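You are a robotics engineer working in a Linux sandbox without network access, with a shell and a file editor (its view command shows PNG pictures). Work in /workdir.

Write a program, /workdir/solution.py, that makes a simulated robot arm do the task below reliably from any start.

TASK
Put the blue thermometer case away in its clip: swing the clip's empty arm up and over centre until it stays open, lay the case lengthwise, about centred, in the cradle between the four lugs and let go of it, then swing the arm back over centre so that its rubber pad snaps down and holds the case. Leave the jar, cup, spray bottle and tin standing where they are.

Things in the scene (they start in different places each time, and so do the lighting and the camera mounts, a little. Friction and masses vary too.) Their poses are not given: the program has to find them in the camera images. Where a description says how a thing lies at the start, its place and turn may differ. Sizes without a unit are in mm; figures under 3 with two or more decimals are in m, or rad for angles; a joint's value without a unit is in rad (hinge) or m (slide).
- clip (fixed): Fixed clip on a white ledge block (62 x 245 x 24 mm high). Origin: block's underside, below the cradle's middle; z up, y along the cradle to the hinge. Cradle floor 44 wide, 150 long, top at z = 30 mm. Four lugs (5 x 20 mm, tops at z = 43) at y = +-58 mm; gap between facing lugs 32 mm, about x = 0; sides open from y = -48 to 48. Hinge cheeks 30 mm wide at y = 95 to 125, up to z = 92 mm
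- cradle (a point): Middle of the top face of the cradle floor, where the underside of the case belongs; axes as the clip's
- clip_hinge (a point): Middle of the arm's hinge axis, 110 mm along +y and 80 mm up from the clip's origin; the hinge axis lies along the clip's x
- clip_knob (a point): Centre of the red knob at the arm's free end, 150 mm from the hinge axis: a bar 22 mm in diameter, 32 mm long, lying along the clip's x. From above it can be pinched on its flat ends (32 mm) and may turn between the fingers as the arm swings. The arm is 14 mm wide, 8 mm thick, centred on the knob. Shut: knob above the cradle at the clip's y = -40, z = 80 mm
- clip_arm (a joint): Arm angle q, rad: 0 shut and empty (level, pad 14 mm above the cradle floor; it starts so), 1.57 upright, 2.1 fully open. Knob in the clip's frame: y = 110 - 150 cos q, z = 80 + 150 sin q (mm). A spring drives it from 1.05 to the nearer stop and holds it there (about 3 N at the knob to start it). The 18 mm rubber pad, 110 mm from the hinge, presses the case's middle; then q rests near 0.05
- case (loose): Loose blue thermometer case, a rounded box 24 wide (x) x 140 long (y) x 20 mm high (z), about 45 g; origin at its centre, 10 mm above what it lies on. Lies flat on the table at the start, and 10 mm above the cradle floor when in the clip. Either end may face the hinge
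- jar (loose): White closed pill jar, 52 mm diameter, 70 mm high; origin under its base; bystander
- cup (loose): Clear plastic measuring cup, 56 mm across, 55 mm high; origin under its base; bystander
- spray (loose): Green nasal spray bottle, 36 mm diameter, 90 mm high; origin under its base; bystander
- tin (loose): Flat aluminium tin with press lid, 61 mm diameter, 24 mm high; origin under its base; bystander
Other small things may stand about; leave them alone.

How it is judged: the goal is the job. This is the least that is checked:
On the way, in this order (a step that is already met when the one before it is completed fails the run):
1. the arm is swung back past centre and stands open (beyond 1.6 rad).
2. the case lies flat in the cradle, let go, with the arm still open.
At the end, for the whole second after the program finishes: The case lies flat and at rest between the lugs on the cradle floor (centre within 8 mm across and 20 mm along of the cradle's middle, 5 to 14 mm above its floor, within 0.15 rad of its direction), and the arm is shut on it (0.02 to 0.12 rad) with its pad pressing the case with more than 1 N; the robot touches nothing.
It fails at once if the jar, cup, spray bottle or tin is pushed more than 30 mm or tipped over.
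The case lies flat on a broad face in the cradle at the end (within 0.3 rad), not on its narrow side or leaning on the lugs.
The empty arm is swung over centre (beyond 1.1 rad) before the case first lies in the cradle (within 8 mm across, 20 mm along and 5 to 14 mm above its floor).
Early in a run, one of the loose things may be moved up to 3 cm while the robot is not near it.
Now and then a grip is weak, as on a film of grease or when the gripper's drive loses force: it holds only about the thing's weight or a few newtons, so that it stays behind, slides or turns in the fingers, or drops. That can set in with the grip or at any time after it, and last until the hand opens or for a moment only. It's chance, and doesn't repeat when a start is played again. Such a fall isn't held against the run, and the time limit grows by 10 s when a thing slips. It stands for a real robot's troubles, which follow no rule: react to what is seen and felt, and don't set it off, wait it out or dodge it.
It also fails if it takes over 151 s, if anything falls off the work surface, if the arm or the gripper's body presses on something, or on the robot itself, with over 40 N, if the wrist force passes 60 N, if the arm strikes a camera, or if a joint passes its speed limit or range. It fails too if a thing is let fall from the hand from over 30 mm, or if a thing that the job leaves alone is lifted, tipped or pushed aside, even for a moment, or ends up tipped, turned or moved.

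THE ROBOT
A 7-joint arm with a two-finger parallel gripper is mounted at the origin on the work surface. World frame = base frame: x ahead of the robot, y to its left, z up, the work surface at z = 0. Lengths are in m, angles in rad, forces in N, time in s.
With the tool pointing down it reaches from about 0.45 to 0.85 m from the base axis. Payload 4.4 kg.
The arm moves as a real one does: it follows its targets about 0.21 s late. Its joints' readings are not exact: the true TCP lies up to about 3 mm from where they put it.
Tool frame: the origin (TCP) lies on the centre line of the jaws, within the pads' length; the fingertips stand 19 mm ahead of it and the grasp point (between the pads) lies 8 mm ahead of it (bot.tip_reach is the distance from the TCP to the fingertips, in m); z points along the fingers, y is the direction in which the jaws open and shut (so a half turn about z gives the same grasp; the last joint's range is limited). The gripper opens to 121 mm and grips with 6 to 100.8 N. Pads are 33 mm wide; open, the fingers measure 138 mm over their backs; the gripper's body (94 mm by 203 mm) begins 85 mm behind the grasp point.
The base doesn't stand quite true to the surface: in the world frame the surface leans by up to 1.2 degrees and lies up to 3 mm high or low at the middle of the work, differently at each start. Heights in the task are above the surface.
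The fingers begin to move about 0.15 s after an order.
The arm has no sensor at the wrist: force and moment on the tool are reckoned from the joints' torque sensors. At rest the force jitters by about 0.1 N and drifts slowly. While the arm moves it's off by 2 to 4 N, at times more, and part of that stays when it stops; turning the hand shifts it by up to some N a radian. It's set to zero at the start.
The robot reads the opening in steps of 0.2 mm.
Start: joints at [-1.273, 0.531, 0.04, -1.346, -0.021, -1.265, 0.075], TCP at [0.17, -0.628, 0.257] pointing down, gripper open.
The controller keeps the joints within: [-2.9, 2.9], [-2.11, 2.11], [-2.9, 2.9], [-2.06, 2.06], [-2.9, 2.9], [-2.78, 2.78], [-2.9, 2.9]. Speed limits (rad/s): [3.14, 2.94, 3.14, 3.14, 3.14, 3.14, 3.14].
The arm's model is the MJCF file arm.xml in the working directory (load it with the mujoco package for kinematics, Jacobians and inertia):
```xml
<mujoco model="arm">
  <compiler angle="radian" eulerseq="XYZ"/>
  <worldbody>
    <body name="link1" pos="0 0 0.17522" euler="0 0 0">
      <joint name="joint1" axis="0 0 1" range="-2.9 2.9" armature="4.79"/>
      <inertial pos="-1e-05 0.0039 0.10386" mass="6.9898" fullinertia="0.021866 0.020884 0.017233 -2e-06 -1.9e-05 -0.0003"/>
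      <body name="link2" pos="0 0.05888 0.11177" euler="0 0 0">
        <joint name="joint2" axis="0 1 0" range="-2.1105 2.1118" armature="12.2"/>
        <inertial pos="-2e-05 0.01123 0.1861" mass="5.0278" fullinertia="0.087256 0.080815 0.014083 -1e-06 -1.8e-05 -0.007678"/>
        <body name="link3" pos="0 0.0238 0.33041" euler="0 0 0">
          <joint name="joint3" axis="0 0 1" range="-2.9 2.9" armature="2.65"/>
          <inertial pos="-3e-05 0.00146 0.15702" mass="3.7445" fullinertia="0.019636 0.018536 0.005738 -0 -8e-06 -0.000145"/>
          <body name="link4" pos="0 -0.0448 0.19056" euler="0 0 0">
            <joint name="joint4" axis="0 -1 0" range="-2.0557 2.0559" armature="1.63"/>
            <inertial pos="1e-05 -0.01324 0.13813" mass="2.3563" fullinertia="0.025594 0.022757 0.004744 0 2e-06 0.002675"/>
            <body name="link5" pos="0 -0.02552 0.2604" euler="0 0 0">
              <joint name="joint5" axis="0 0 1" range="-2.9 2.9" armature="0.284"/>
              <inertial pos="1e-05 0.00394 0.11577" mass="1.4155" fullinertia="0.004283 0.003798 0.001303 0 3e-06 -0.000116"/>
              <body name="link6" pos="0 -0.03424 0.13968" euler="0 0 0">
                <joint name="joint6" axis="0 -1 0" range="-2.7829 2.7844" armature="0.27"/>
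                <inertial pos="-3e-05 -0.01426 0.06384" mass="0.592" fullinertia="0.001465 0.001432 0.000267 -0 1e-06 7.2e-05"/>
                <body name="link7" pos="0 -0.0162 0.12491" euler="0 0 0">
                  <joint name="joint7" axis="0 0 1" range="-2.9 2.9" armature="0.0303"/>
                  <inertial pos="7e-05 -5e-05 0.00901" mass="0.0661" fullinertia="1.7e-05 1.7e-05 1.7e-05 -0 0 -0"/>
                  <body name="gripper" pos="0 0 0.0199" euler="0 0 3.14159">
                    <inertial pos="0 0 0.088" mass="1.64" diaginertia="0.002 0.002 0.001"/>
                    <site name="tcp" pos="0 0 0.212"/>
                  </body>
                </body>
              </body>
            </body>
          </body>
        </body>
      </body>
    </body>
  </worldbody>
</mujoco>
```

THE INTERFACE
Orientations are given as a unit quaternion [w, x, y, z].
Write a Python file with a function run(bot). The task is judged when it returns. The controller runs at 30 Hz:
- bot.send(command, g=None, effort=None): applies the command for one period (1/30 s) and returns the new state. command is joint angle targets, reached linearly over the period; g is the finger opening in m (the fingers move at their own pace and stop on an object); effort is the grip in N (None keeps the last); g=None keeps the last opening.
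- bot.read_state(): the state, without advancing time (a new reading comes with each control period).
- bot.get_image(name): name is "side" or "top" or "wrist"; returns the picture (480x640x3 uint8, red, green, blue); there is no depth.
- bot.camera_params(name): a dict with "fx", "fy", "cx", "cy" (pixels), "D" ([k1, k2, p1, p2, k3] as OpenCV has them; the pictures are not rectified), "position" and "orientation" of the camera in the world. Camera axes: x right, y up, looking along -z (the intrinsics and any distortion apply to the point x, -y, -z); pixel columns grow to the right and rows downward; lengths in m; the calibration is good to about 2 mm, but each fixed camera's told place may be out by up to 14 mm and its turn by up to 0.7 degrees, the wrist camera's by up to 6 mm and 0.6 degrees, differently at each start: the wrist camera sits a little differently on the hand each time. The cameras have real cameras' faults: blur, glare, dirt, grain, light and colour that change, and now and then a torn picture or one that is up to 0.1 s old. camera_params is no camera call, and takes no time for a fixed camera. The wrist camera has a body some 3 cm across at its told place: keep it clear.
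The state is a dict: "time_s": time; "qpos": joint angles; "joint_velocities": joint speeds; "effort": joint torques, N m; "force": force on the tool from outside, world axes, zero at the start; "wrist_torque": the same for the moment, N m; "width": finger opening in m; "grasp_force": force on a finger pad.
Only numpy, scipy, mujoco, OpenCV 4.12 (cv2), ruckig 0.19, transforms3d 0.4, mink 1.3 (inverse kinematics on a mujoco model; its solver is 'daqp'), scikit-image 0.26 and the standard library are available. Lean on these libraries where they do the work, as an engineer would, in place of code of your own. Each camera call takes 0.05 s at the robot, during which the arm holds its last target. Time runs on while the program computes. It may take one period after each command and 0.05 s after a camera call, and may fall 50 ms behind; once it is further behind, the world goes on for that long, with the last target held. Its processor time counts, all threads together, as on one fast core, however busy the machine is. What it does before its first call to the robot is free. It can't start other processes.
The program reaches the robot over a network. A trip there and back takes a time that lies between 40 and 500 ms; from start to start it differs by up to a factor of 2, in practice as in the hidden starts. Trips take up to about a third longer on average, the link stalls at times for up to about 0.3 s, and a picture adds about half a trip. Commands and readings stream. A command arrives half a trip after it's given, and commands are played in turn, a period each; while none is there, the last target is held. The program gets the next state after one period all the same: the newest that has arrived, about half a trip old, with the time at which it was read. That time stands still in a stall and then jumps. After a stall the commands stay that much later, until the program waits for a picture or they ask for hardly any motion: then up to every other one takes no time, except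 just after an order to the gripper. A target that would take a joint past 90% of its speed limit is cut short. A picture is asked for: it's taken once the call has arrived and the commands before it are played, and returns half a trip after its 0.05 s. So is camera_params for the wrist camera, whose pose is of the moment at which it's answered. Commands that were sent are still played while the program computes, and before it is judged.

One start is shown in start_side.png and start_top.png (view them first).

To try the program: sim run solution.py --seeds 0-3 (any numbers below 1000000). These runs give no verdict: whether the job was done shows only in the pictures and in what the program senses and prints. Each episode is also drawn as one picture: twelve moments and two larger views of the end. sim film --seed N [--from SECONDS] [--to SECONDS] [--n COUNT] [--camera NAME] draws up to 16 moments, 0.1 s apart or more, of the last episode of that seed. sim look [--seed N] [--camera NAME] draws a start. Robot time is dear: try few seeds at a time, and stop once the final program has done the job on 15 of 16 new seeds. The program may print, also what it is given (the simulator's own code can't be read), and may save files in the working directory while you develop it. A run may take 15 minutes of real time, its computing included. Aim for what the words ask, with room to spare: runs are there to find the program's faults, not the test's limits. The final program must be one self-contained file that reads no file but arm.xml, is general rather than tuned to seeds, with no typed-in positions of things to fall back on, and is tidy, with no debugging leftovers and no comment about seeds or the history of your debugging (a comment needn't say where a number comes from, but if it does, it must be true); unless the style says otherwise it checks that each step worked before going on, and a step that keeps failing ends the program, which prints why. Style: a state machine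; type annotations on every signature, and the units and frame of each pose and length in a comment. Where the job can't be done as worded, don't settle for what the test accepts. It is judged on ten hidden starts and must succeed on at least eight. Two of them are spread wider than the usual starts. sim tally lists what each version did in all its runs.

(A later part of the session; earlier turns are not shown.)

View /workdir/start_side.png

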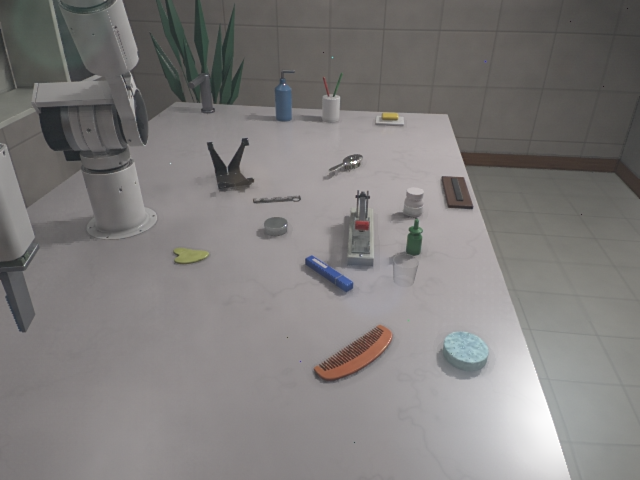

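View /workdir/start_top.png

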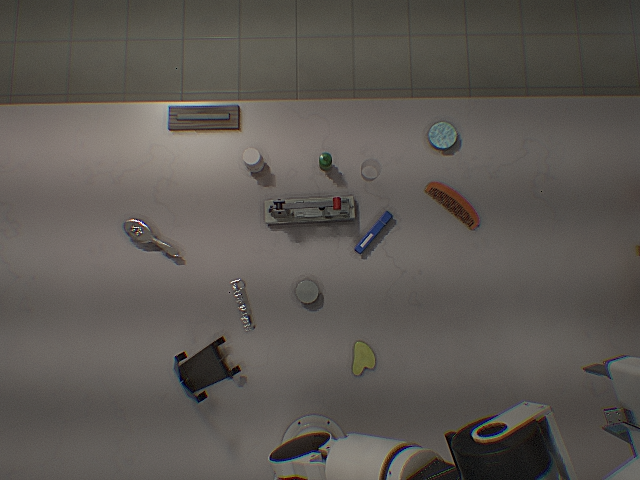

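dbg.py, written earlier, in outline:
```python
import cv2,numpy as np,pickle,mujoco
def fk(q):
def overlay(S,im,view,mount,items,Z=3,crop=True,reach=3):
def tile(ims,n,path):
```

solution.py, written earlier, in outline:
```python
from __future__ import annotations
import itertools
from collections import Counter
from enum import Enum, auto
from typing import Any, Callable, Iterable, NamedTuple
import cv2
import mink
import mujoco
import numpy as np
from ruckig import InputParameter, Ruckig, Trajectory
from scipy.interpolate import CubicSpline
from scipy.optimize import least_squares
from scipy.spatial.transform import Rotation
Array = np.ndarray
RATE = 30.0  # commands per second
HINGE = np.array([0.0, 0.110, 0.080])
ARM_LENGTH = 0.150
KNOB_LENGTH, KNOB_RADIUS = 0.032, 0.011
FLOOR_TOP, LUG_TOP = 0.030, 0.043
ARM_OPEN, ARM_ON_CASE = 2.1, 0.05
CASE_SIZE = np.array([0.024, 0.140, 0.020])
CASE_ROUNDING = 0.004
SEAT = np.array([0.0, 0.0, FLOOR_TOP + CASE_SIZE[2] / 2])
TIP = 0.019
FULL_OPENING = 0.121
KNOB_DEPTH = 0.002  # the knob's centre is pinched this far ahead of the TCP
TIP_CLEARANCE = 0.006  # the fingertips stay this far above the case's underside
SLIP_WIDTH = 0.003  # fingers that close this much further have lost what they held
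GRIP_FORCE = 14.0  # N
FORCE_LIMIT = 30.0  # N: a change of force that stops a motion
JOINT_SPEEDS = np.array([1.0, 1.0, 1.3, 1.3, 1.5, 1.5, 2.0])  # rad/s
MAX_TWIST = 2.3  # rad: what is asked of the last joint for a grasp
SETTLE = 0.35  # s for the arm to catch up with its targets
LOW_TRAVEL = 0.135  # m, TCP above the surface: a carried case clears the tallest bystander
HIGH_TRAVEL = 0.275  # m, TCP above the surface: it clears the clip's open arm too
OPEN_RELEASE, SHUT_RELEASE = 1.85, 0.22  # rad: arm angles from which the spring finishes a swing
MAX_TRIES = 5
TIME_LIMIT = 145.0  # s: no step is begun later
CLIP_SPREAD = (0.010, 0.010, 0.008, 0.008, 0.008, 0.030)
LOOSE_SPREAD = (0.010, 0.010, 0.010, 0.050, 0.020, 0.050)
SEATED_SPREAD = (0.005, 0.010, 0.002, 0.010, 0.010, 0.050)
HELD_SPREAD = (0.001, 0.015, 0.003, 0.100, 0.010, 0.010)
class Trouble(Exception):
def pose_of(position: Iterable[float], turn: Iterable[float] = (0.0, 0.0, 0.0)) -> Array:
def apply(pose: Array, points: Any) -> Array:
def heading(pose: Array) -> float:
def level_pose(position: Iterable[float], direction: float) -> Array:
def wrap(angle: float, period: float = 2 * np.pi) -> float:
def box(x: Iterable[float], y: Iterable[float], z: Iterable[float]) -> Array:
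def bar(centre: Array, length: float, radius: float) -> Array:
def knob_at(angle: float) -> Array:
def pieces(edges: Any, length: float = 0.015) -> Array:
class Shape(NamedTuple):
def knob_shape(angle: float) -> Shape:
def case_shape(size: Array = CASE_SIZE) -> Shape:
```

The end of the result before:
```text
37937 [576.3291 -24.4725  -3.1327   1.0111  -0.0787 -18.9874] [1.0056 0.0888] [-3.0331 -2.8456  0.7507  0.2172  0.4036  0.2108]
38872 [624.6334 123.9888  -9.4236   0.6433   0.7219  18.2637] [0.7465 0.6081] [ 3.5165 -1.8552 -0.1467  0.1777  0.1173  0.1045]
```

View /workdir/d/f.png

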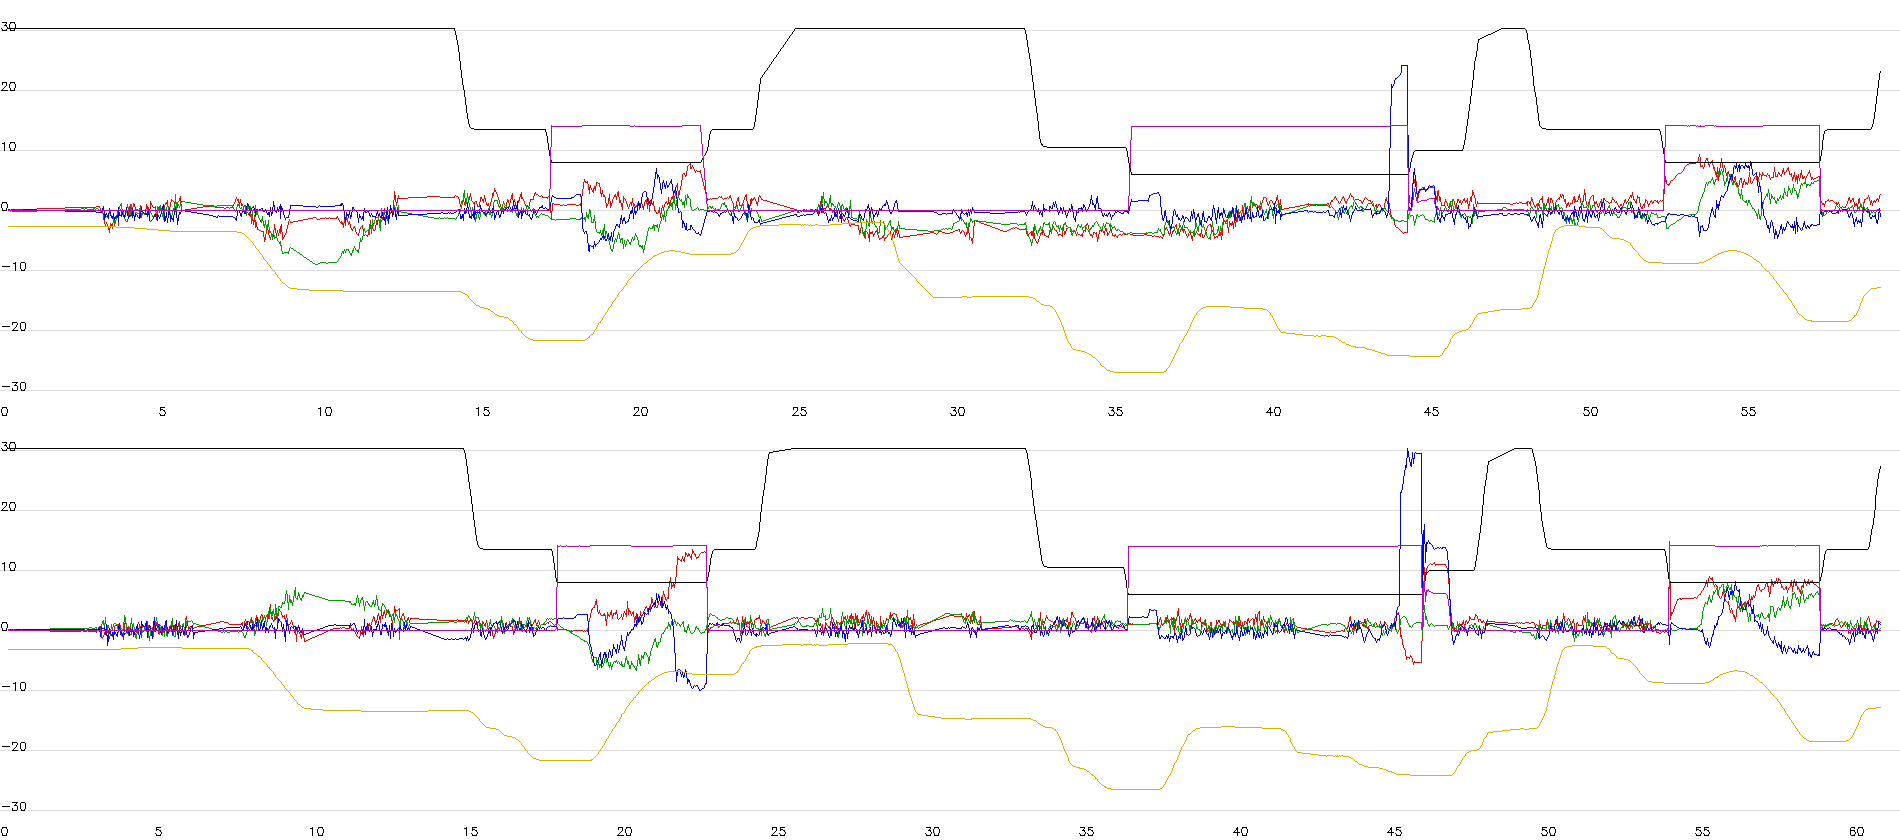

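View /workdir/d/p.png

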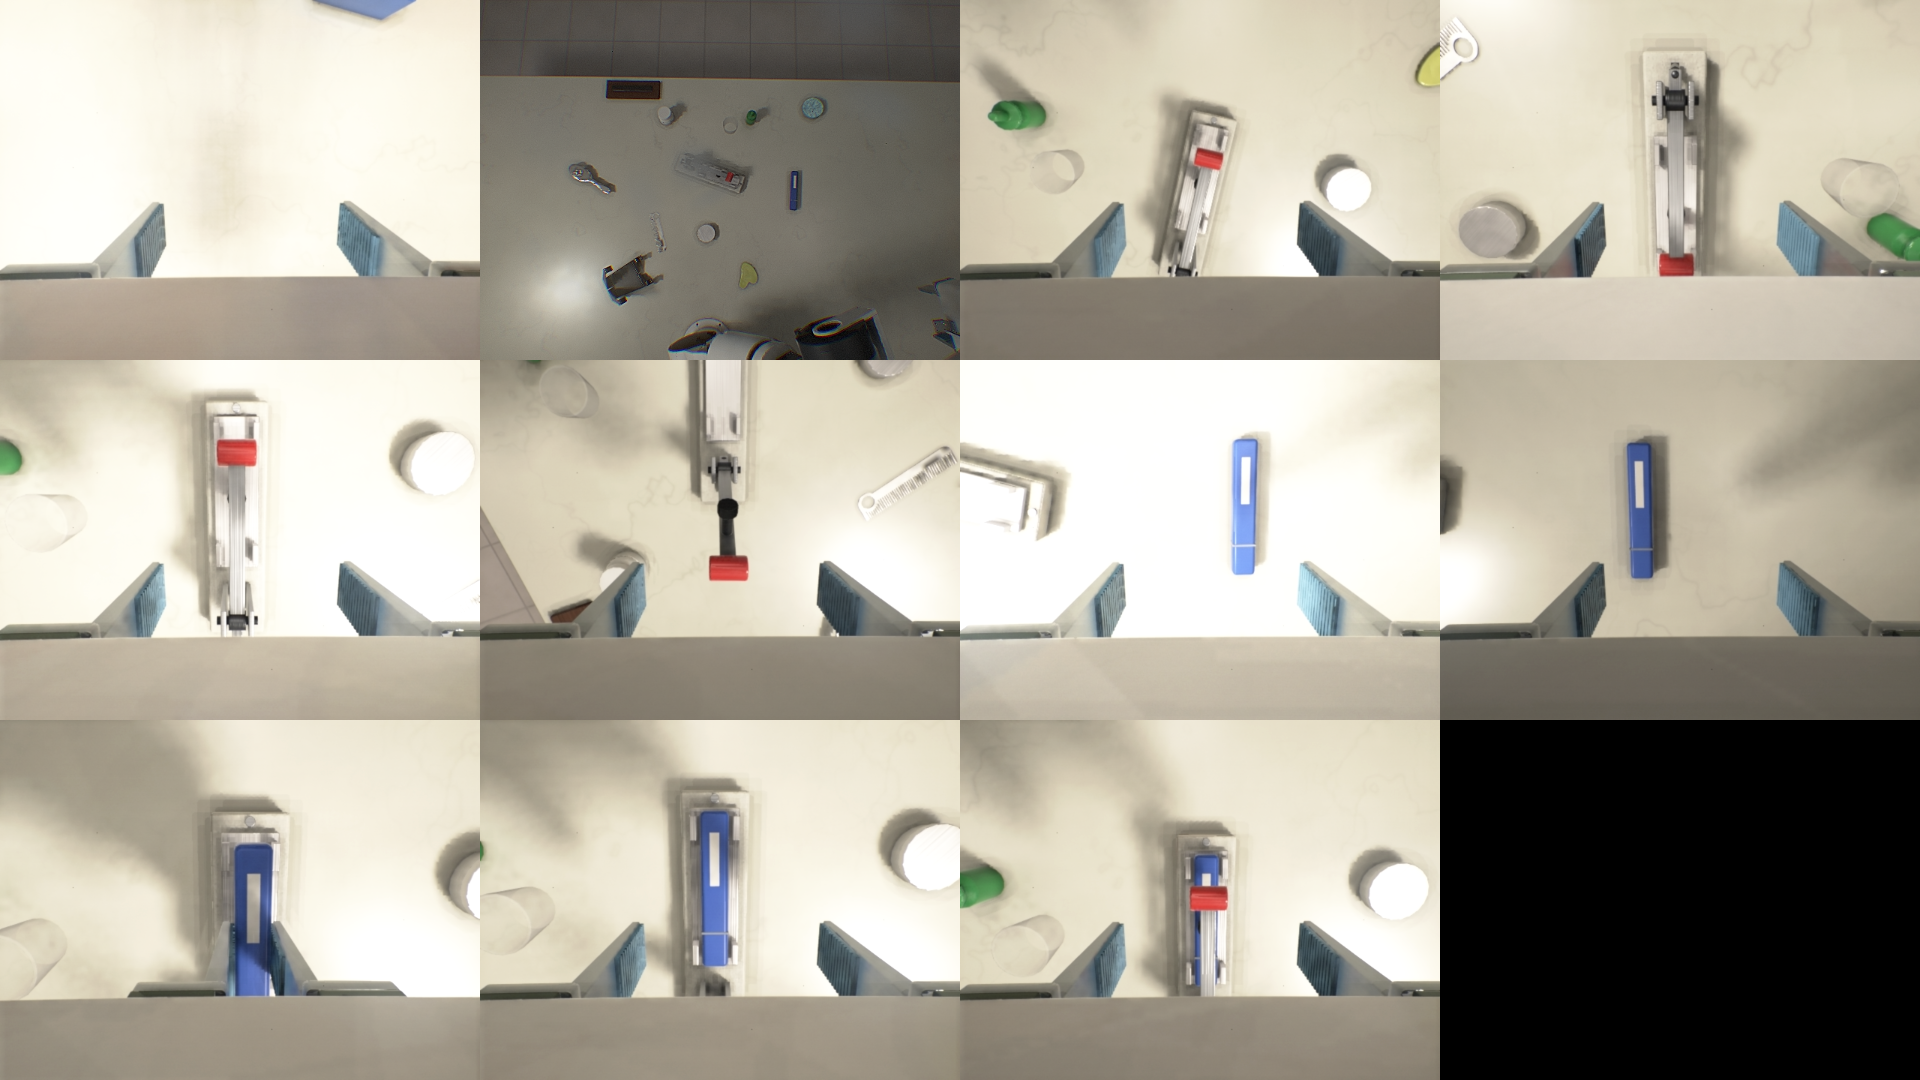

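```bash
cd /workdir; cat > t7.py <<'E'
from dbg import *; import solution as S
def load(key):
    r=pickle.load(open(f'd/r_{key}.pkl','rb')); L=S.Lens(r['par']['wrist'])
    r['V']=[S.View(p[1],L,fk(p[2]['qpos']),p[2]['width']) for p in r['pics'] if p[0]=='wrist']; r['im']=[p[1] for p in r['pics'] if p[0]=='wrist']; return r
if __name__=='__main__':
  ims=[]
  for key,t0 in ((37937,43.3),(38872,44.8)):
    r=load(key); Ci=np.linalg.inv(r['clip'])
    for q,g,s in r['log']:
        if t0<s['time_s']<t0+0.75: print(round(s['time_s'],2),(Ci@fk(s['qpos']))[:3,3]*1000,s['force'])
    V=r['V']
    for vs in ([2,3],[1,3],[1,2,3]):
        F=S.fit(S.SHUT_CLIP,r['clip'],S.CLIP_SPREAD,[V[i] for i in vs],r['mount'],(5,3,2,2),r['told']); print(vs,dv(r['clip'],F.pose),dv(r['told'],F.mount),F.support)
    ims+=[overlay(S,r['im'][i],V[i],r['mount'],[(s,r['clip']) for s in S.SHUT_CLIP]) for i in (2,3)]
    c=S.find_cases(V[5],r['mount'])[0]; G=S.fit([S.case_shape()],c,S.LOOSE_SPREAD,V[5:7],r['mount'],(10,5,3,2)); print(dv(np.eye(4),G.pose))
    ims+=[overlay(S,r['im'][i],V[i],r['mount'],[(S.case_shape(),G.pose)],Z=5) for i in (5,6)]
  tile(ims,12,'d/z.png')
E
python t7.py
```

View /workdir/d/z.png

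```text
43.33 [ 0.0862 -1.8388 67.0704] [ 1.5099  0.5985 -0.1998]
43.37 [ 0.0465 -1.8445 66.4547] [ 1.1861  1.0987 -1.2805]
43.42 [-0.0316 -1.9078 65.3537] [ 0.4117  0.0957 -0.5021]
43.46 [-0.0603 -1.8938 64.7648] [ 0.4334 -0.6089 -0.511 ]
43.49 [-0.0248 -1.8818 64.2766] [ 0.917   0.0153 -0.721 ]
43.51 [-0.0225 -1.9292 64.0194] [ 0.8216  0.16   -0.3064]
43.53 [-0.0015 -1.9435 63.6344] [ 0.3449 -0.3561 -0.5182]
43.57 [ 0.0457 -1.9323 63.1036] [ 0.7195 -0.5776 -0.5442]
43.6 [ 0.0607 -1.9372 62.5553] [ 0.7287 -0.4862 -0.5671]
43.62 [ 0.0391 -1.9284 62.1066] [ 0.5551 -0.6162 -0.2492]
43.66 [ 0.0618 -1.9306 61.5041] [ 0.3626 -0.1359  0.2986]
43.69 [ 0.0642 -1.9411 60.8835] [ 0.1744 -0.2757  0.2783]
43.73 [ 0.0507 -1.9595 60.2567] [-0.0868  0.2485 -0.1344]
43.78 [ 0.0528 -1.9841 59.2197] [ 1.6192 -0.208  -0.3757]
43.82 [ 0.0153 -1.9834 58.613 ] [ 1.8962 -0.7998 -1.1785]
43.85 [ 0.0078 -2.012  58.0839] [ 1.0403 -0.5234 -0.7125]
43.88 [ 0.0549 -1.9804 57.7304] [ 1.4921 -0.7305 -0.3913]
43.88 [ 0.0549 -1.9804 57.7304] [ 1.4921 -0.7305 -0.3913]
43.88 [ 0.0549 -1.9804 57.7304] [ 1.4921 -0.7305 -0.3913]
43.88 [ 0.0549 -1.9804 57.7304] [ 1.4921 -0.7305 -0.3913]
43.99 [ 0.1436 -2.0343 57.0644] [-1.7975 -1.2973 20.8782]
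44.02 [ 0.1073 -2.0257 57.0597] [-1.6523 -1.3013 20.3771]
[2, 3] [-0.0059  0.0299 -0.0101  0.1096  0.0262  0.0094] [-3.0858 -2.8295  0.7628  0.2189  0.4126  0.1988] 0.78099173553719
[1, 3] [ 0.7313  0.9338  0.2359 -0.644  -0.3924 -0.1996] [-1.877  -2.9709  0.7054  0.1911  0.1008  0.2718] 0.8008849557522124
[1, 2, 3] [-0.0897  0.544   0.5676  0.0638 -0.0964 -0.1338] [-2.6017 -2.405   0.6266  0.3643  0.3164  0.3115] 0.7982708933717579
[ 532.234  -312.8483    5.7817   -0.3407    0.6057  -92.9197]
44.81 [ 0.0819 -1.8788 69.5148] [ 1.169   0.9751 -1.0672]
44.84 [ 0.0875 -1.8548 69.0779] [ 0.6708  0.2824 -0.5894]
44.85 [ 0.0664 -1.8755 68.9527] [ 0.3671 -0.4702 -0.0757]
44.86 [ 0.0634 -1.8793 68.8333] [ 0.6696 -0.457   0.0829]
44.89 [ 0.0611 -1.8473 68.3423] [ 0.9467 -0.6954  0.5467]
44.92 [ 0.0233 -1.8932 67.8354] [0.5782 0.0377 0.7801]
44.96 [ 0.0332 -1.8665 67.2978] [ 1.5905 -0.3017  0.9382]
45.06 [ 0.0297 -1.9104 65.6046] [ 0.5991  0.6933 -0.8401]
45.09 [ 0.0066 -1.9164 64.9769] [ 0.0263  0.3339 -0.4445]
45.12 [ 0.0094 -1.9121 64.3433] [ 0.3251  0.1881 -0.1625]
45.16 [-0.022  -1.9523 63.6978] [ 0.5711 -0.134   1.0731]
45.18 [-0.0002 -1.9245 63.1968] [0.1118 0.4882 0.8158]
45.22 [-0.0397 -1.9311 62.553 ] [-0.0637  0.9003  0.5865]
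45.25 [-0.0138 -1.9535 61.9057] [0.283  1.0546 0.9929]
45.28 [-0.0444 -1.9767 61.2462] [1.3566 1.467  1.1999]
45.32 [-0.0266 -1.9577 60.6025] [2.0848 0.9552 0.1036]
45.35 [-0.0138 -1.9792 59.98  ] [2.1317 0.8013 2.7103]
45.38 [ 0.0764 -1.9937 59.4742] [2.6329 0.2014 3.6994]
45.4 [ 0.1212 -1.9982 59.2614] [2.8853 0.648  3.9496]
45.42 [ 0.1912 -2.0324 58.9138] [2.0645 0.7897 4.1227]
45.46 [ 0.2338 -2.0113 58.7227] [-1.159   0.9081 22.8741]
45.49 [ 0.2337 -2.0206 58.6893] [-1.121   1.2903 22.9306]
[2, 3] [-0.0391  0.0763 -0.0402  0.0983  0.06    0.0035] [ 3.4949 -1.8469 -0.1487  0.1793  0.1205  0.0983] 0.8016528925619835
[1, 3] [ 0.1091 -1.1795  0.6012 -0.225   0.1354  0.0814] [ 3.3157 -0.2199 -0.4954  0.6702  0.1313  0.0323] 0.831858407079646
[1, 2, 3] [0.0789 0.1717 0.1565 0.104  0.1579 0.2024] [ 2.8637 -1.6464 -0.184   0.2307  0.2385 -0.0303] 0.7953890489913544
[ 513.3006 -353.9325    6.743    -3.0274    1.7178 -148.9092]
```

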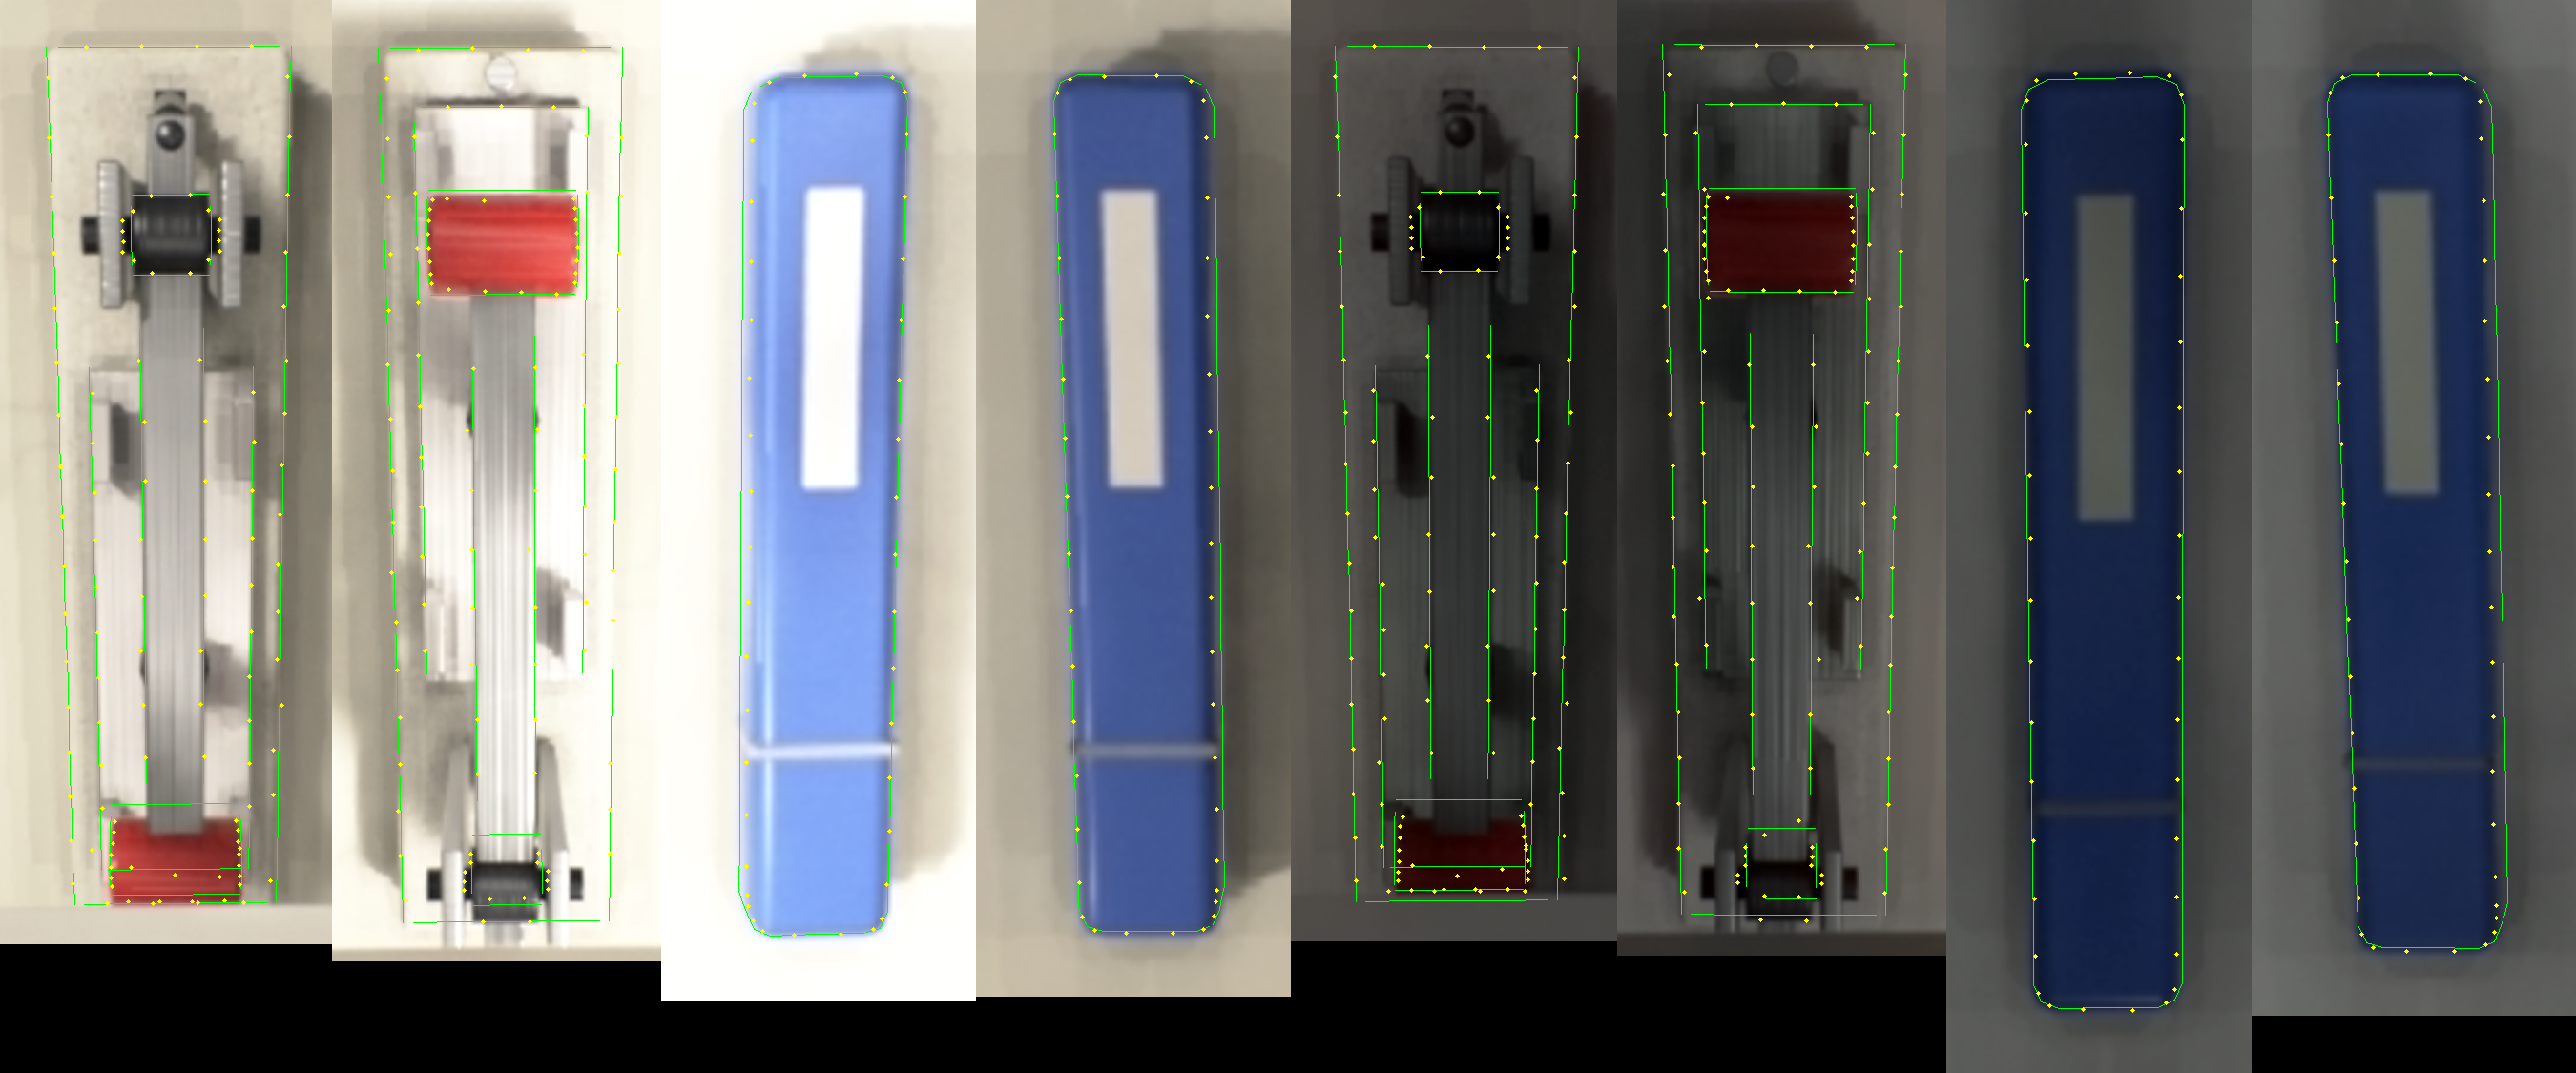

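```bash
cd /workdir; cat > t8.py <<'E'
from t7 import *
r=load(37937); v=pickle.load(open(f'd/p1_566_-65.pkl','rb'))['views']
L=r['V'][0].lens
V=r['V'][1:4]+[S.View(x['im'],L,fk(x['st']['qpos']),.1212) for x in v[3:]]; IM=r['im'][1:4]+[x['im'] for x in v[3:]]
P=S.level_pose(r['clip'][:3,3]+[0,0,.006],S.heading(r['clip']))
for sh in ([S.SHUT_CLIP[0]],S.SHUT_CLIP[:2]):
  F=S.fit(sh,P,S.CLIP_SPREAD,V,r['mount'],(8,5,3),r['told']); print(dv(np.eye(4),F.pose),dv(r['told'],F.mount),F.support)
tile([overlay(S,IM[i],V[i],F.mount,[(s,F.pose) for s in S.SHUT_CLIP]) for i in (1,2,6)],3,'d/z.png')
E
python t8.py
```

View /workdir/d/z.png

```text
[575.7265 -25.4303  -1.6941   0.0624   0.0877 -18.7387] [-2.0041 -1.7237  0.3929  0.5735  0.157   0.3025] 0.5806451612903226
[577.072  -23.6218   1.5494   0.7599   0.086  -19.5621] [-2.0392 -1.639   0.3746  0.6007  0.1645  0.2999] 0.48221343873517786
```

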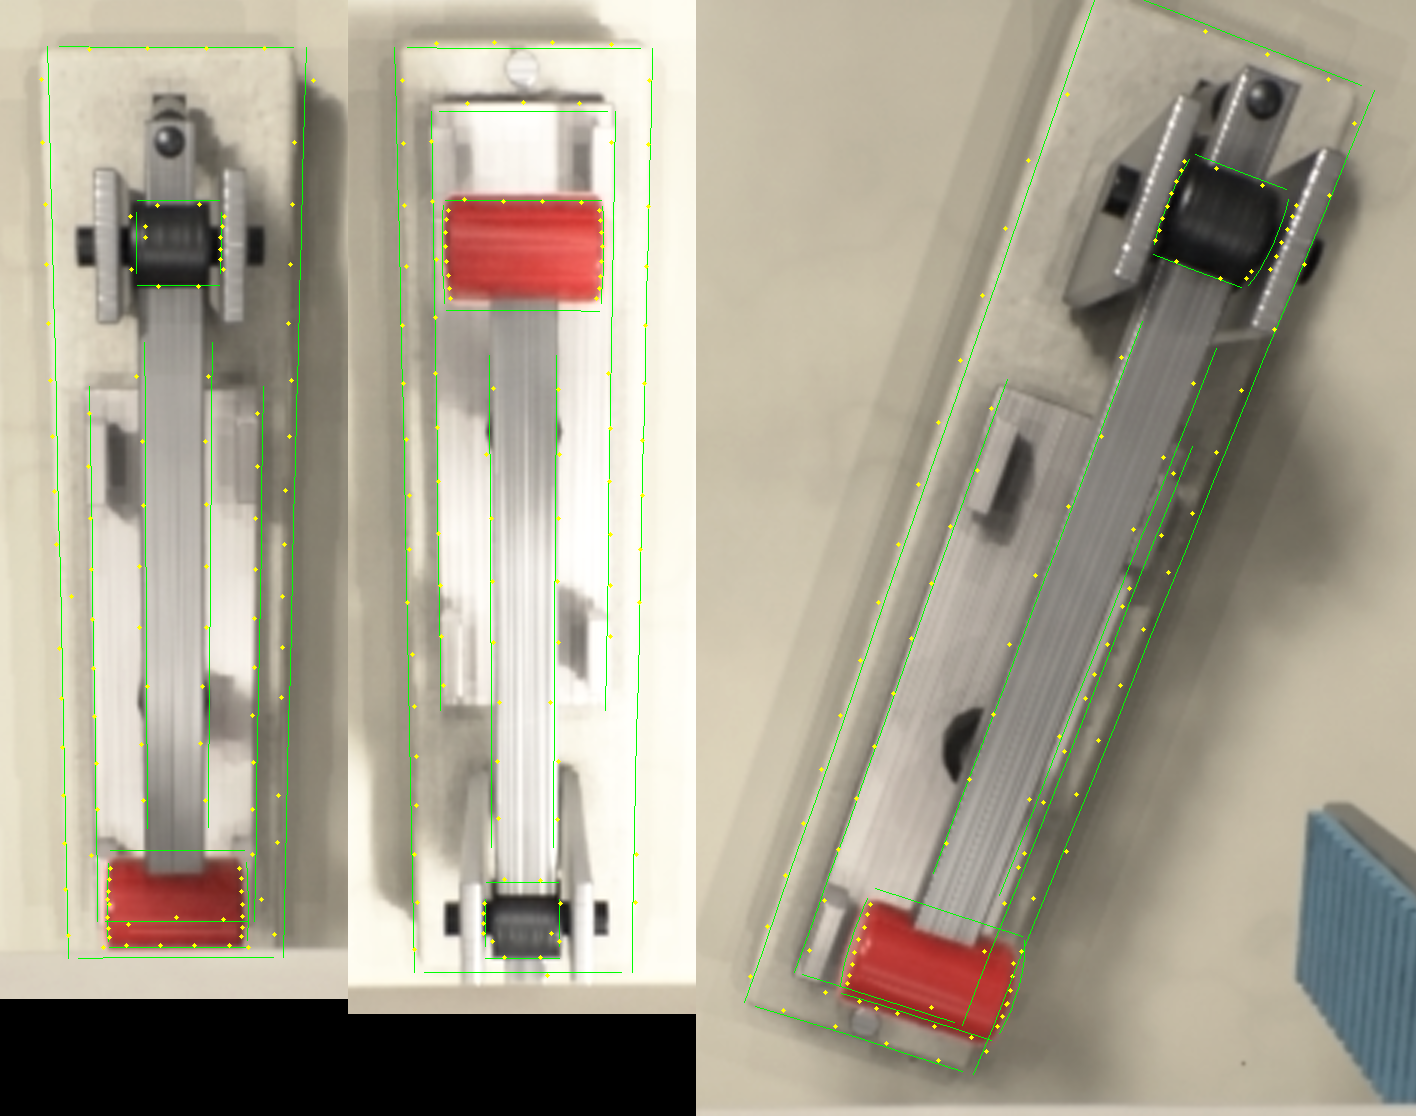

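```bash
cd /workdir; cat > cal.py <<'E'


def run(bot):
    import pickle
    R=Robot(bot); J=Job(R); out={}; pics=[]
    og=bot.get_image
    class P:
        def __getattr__(s,n): return getattr(bot,n)
        def get_image(s,n):
            im=bot.get_image(n); pics.append((n,im,bot.read_state(),None)); return im
    R.bot=P()
    J.calibrate(); J.find_clip(); C=level_pose(J.clip[:3,3],heading(J.clip))
    for f,x,y in ((1,0,.005),(-1,-.045,.05),(-1,.045,.05)):
        J.look_from(C@hand_over((x-f*J.mount[1,3],y,.175),f))
    def touch(body,p,f):
        R.opening=0.002; J.travel(body@hand_over(p+np.array([0,0,TIP+.012]),f)); R.hold(1.2); f0=R.state['force'][2]; T=R.tool; L=[]
        for i in range(450):
            T[2,3]-=0.0014/30; R.joints=R.inverse(T,R.joints); R.tick(); L.append((R.forward(R.state['qpos'])[2,3]-TIP,R.state['force'][2]-f0,T[2,3]-TIP))
            if L[-1][1]>4: break
        for i in range(20): R.tick(); L.append((R.forward(R.state['qpos'])[2,3]-TIP,R.state['force'][2]-f0,T[2,3]-TIP))
        R.rise_to(.16); R.opening=FULL_OPENING; L=np.array(L); print(np.round(L[-26::2]*[1000,1,1000],2).tolist()); return L
    out['knob']=touch(C,knob_at(0)+[0,0,.011],-1)
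    g=J.case_guesses[0]
    for side in (-1,1):
        G=level_pose((*g[:2,3],0),heading(g)); f=J.facing_for(G)
        v=J.look_from(G@hand_over((side*.055-f*J.mount[1,3],-f*.03,.14),f)); g=find_cases(v,J.mount)[0]
    G=level_pose((*g[:2,3],0),heading(g))
    out['case']=touch(G,np.array([0,0,.019]),f)
    key=int(abs(bot.camera_params('top')['position'][0])*1e5); print(key)
    pickle.dump(dict(out=out,pics=pics,par={'wrist':bot.camera_params('wrist')},clip=J.clip,mount=J.mount,told=R.told_mount),open(f'd/r_c{key}.pkl','wb'))
E
cat solution.py cal.py > calrun.py; sim run calrun.py --seeds 1-4
```

```text
seed 1: ran (44.01 s, 0.21 s of it while the program computed)
  peaks (forces smoothed over 0.04 s; joint_speed as a share of its limit): {'wrist_N': 13.93, 'joint_speed': 0.63}
  printed:
    [[89.86, 2.26, 88.79], [89.8, 2.89, 88.7], [89.76, 3.67, 88.6], [89.68, 4.56, 88.56], [89.61, 5.16, 88.56], [89.55, 5.76, 88.56], [89.52, 6.03, 88.56], [89.48, 6.69, 88.56], [89.38, 7.58, 88.56], [89.34, 8.05, 88.56], [89.32, 8.44, 88.56], [89.29, 8.86, 88.56], [89.26, 8.88, 88.56]]
    [[21.67, 1.61, 20.59], [21.67, 2.65, 20.5], [21.66, 3.71, 20.41], [21.64, 4.8, 20.36], [21.62, 6.26, 20.36], [21.62, 7.19, 20.36], [21.59, 8.63, 20.36], [21.6, 9.31, 20.36], [21.61, 10.38, 20.36], [21.58, 11.57, 20.36], [21.57, 12.1, 20.36], [21.57, 12.61, 20.36], [21.58, 12.93, 20.36]]
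    38872
seed 2: ran (41.81 s, 0.25 s of it while the program computed)
  peaks (forces smoothed over 0.04 s; joint_speed as a share of its limit): {'wrist_N': 17.53, 'joint_speed': 0.63}
  printed:
    [[91.65, 2.56, 90.65], [91.56, 3.29, 90.56], [91.53, 3.94, 90.47], [91.4, 4.9, 90.42], [91.34, 5.63, 90.42], [91.26, 6.48, 90.42], [91.22, 6.65, 90.42], [91.16, 6.92, 90.42], [91.16, 7.05, 90.42], [91.08, 7.53, 90.42], [91.09, 7.81, 90.42], [91.05, 7.92, 90.42], [91.03, 7.87, 90.42]]
    [[18.54, 1.04, 17.65], [18.46, 0.73, 17.56], [18.41, 3.25, 17.47], [18.41, 5.35, 17.42], [18.38, 8.06, 17.42], [18.37, 9.82, 17.42], [18.35, 11.43, 17.42], [18.36, 12.92, 17.42], [18.34, 14.44, 17.42], [18.34, 16.02, 17.42], [18.32, 16.91, 17.42], [18.31, 17.48, 17.42], [18.32, 17.71, 17.42]]
    36887
seed 3: ran (49.73 s, 0.23 s of it while the program computed)
  peaks (forces smoothed over 0.04 s; joint_speed as a share of its limit): {'wrist_N': 17.31, 'joint_speed': 0.63}
  printed:
    [[90.25, 2.94, 89.07], [90.18, 3.4, 88.97], [90.13, 3.76, 88.88], [90.04, 4.39, 88.83], [89.98, 5.15, 88.83], [89.92, 6.01, 88.83], [89.85, 6.81, 88.83], [89.79, 7.43, 88.83], [89.75, 7.91, 88.83], [89.73, 8.56, 88.83], [89.69, 9.01, 88.83], [89.65, 9.24, 88.83], [89.61, 9.83, 88.83]]
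    [[14.42, 0.98, 13.22], [14.39, 1.92, 13.13], [14.34, 3.44, 13.03], [14.35, 5.23, 12.99], [14.33, 6.12, 12.99], [14.32, 7.03, 12.99], [14.31, 7.7, 12.99], [14.29, 8.92, 12.99], [14.27, 10.03, 12.99], [14.26, 11.16, 12.99], [14.24, 11.87, 12.99], [14.25, 12.81, 12.99], [14.25, 14.17, 12.99]]
    37609
seed 4: ran (43.13 s, 0.23 s of it while the program computed)
  peaks (forces smoothed over 0.04 s; joint_speed as a share of its limit): {'wrist_N': 17.28, 'joint_speed': 0.63}
  printed:
    [[94.25, 2.25, 93.11], [94.17, 2.85, 93.01], [94.12, 3.63, 92.92], [94.06, 4.31, 92.87], [93.95, 5.29, 92.87], [93.88, 6.13, 92.87], [93.81, 6.99, 92.87], [93.75, 7.65, 92.87], [93.71, 8.19, 92.87], [93.69, 8.59, 92.87], [93.64, 9.16, 92.87], [93.59, 9.3, 92.87], [93.56, 10.11, 92.87]]
    [[23.8, 0.2, 22.55], [23.78, 2.45, 22.46], [23.76, 3.34, 22.37], [23.75, 5.27, 22.32], [23.71, 6.56, 22.32], [23.73, 7.56, 22.32], [23.72, 8.64, 22.32], [23.73, 9.75, 22.32], [23.71, 10.63, 22.32], [23.71, 11.24, 22.32], [23.68, 12.33, 22.32], [23.69, 13.65, 22.32], [23.68, 14.58, 22.32]]
    40140
seed 1 drawn, picture: /workdir/pics/film_10_1.png
seed 2 drawn, picture: /workdir/pics/film_10_2.png
seed 3 drawn, picture: /workdir/pics/film_10_3.png
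seed 4 drawn, picture: /workdir/pics/film_10_4.png
4 run
```

```bash
cd /workdir; cat > t9.py <<'E'
from t7 import *
from scipy.optimize import least_squares
truth={'c38872':(90.0,21.7),'c36887':(91.8,18.45),'c37609':(90.5,14.4),'c40140':(94.4,23.8)}
def tri(Vs,mount,fn):
    A=0;b=0
    for V in Vs:
        p=fn(V); c=(V.carrier@mount)[:3,3]; d=p-c; d/=np.linalg.norm(d); M=np.eye(3)-np.outer(d,d); A=A+M; b=b+M@c
    return np.linalg.solve(A,b)*1000
if __name__=='__main__':
  ims=[]
  for k,(tk,tc) in truth.items():
    r=load(k); V=r['V']; mt=r['mount']; print(k,dv(r['told'],mt))
    print(' knob tri',tri(V[3:5],mt,lambda v:S.find_knobs(v,mt)[0])[2]-(tk-11),' case tri',tri(V[5:7],mt,lambda v:S.find_cases(v,mt)[0][:3,3])[2]-(tc-10))
    c=S.find_cases(V[5],mt)[0]; G=S.fit([S.case_shape()],c,S.LOOSE_SPREAD,V[5:7],mt,(10,5,3,2)); print(' case fit',G.pose[2,3]*1000-(tc-10),G.support)
    P=S.level_pose(r['clip'][:3,3],S.heading(r['clip'])); P[2,3]=(tk-91)/1000
    for vs in (V[3:5],V[2:5]):
      F=S.fit(S.SHUT_CLIP,P,S.CLIP_SPREAD,vs,mt,(5,3,2),r['told']); print(' clip',S.apply(F.pose,S.knob_at(0))[2]*1000-(tk-11),dv(P,F.pose),dv(mt,F.mount),F.support)
    if k=='c36887': ims+=[overlay(S,r['im'][i],V[i],F.mount,[(s,F.pose) for s in S.SHUT_CLIP]) for i in (2,3,4)]+[overlay(S,r['im'][i],V[i],mt,[(S.case_shape(),G.pose)],Z=5) for i in (5,6)]
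  tile(ims,12,'d/z.png')
E
python t9.py
```

View /workdir/d/z.png

```text
c38872 [ 3.445  -2.1719  0.0656  0.0807  0.102   0.0397]
 knob tri 6.564113217708609  case tri 4.077159135348156
 case fit -3.992466700916081 0.625
 clip -0.8012685408482554 [-0.206  -0.7411 -1.0483 -0.3558  0.2343 -0.6001] [ 0.5934 -0.2255 -0.1326 -0.0618 -0.1136  0.1125] 0.640495867768595
 clip -1.3347622469544547 [-0.8234 -2.1453 -1.5135 -0.2635  0.6503 -0.2004] [-0.6284  1.2921 -0.3995  0.3995  0.1757  0.0072] 0.6914600550964187
c36887 [-0.6215 -3.5874 -2.3051  0.0857 -0.2367 -0.3232]
 knob tri 6.112954042736376  case tri 3.0148692760840348
 case fit -2.7565808569562273 0.7906976744186046
 clip -4.93922189319278 [ 1.0595 -1.7138 -4.9217  0.0228 -0.277  -0.3684] [ 0.7334 -0.0138 -0.1414  0.0014 -0.1692  0.0917] 0.6322314049586777
 clip -4.803922507185618 [ 0.6329 -1.8607 -4.7112  0.1312 -0.2197 -0.2477] [ 0.0606  0.2859 -0.0732  0.0993  0.0106  0.0758] 0.7079889807162535
c37609 [-0.2739 -0.148   2.3021  0.0593  0.0509  0.0635]
 knob tri 6.449305380244141  case tri 4.6512556294894285
 case fit -3.230581544889861 0.7790697674418605
 clip -2.197463062727664 [-1.4096 -0.2814 -2.0232  0.2441 -0.4788 -0.1113] [-0.6459  0.1282 -0.0012  0.0365  0.1664 -0.0221] 0.6528925619834711
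 clip -1.869965839659514 [-1.1649 -1.6054 -1.8755 -0.0203 -0.8187 -0.092 ] [-0.4019  1.3718 -0.2346  0.4385  0.1117  0.0258] 0.6804407713498623
c40140 [-0.1782  2.2906 -4.296  -0.0222 -0.0125  0.2046]
 knob tri 5.38631800840686  case tri 2.640744311637018
 case fit -3.3929005889220054 0.7325581395348837
 clip -2.774273058199128 [ 2.0779 -1.9413 -2.9984 -0.3233 -0.1004 -0.3632] [ 1.5661 -0.0734 -0.2252 -0.0073 -0.3316  0.2482] 0.6739130434782609
 clip -2.5470296501820684 [ 1.3826 -3.9398 -3.1425 -0.8695  0.4907 -0.2043] [ 0.4056  1.9474 -0.5084  0.5849 -0.0638  0.1898] 0.7307692307692307
```

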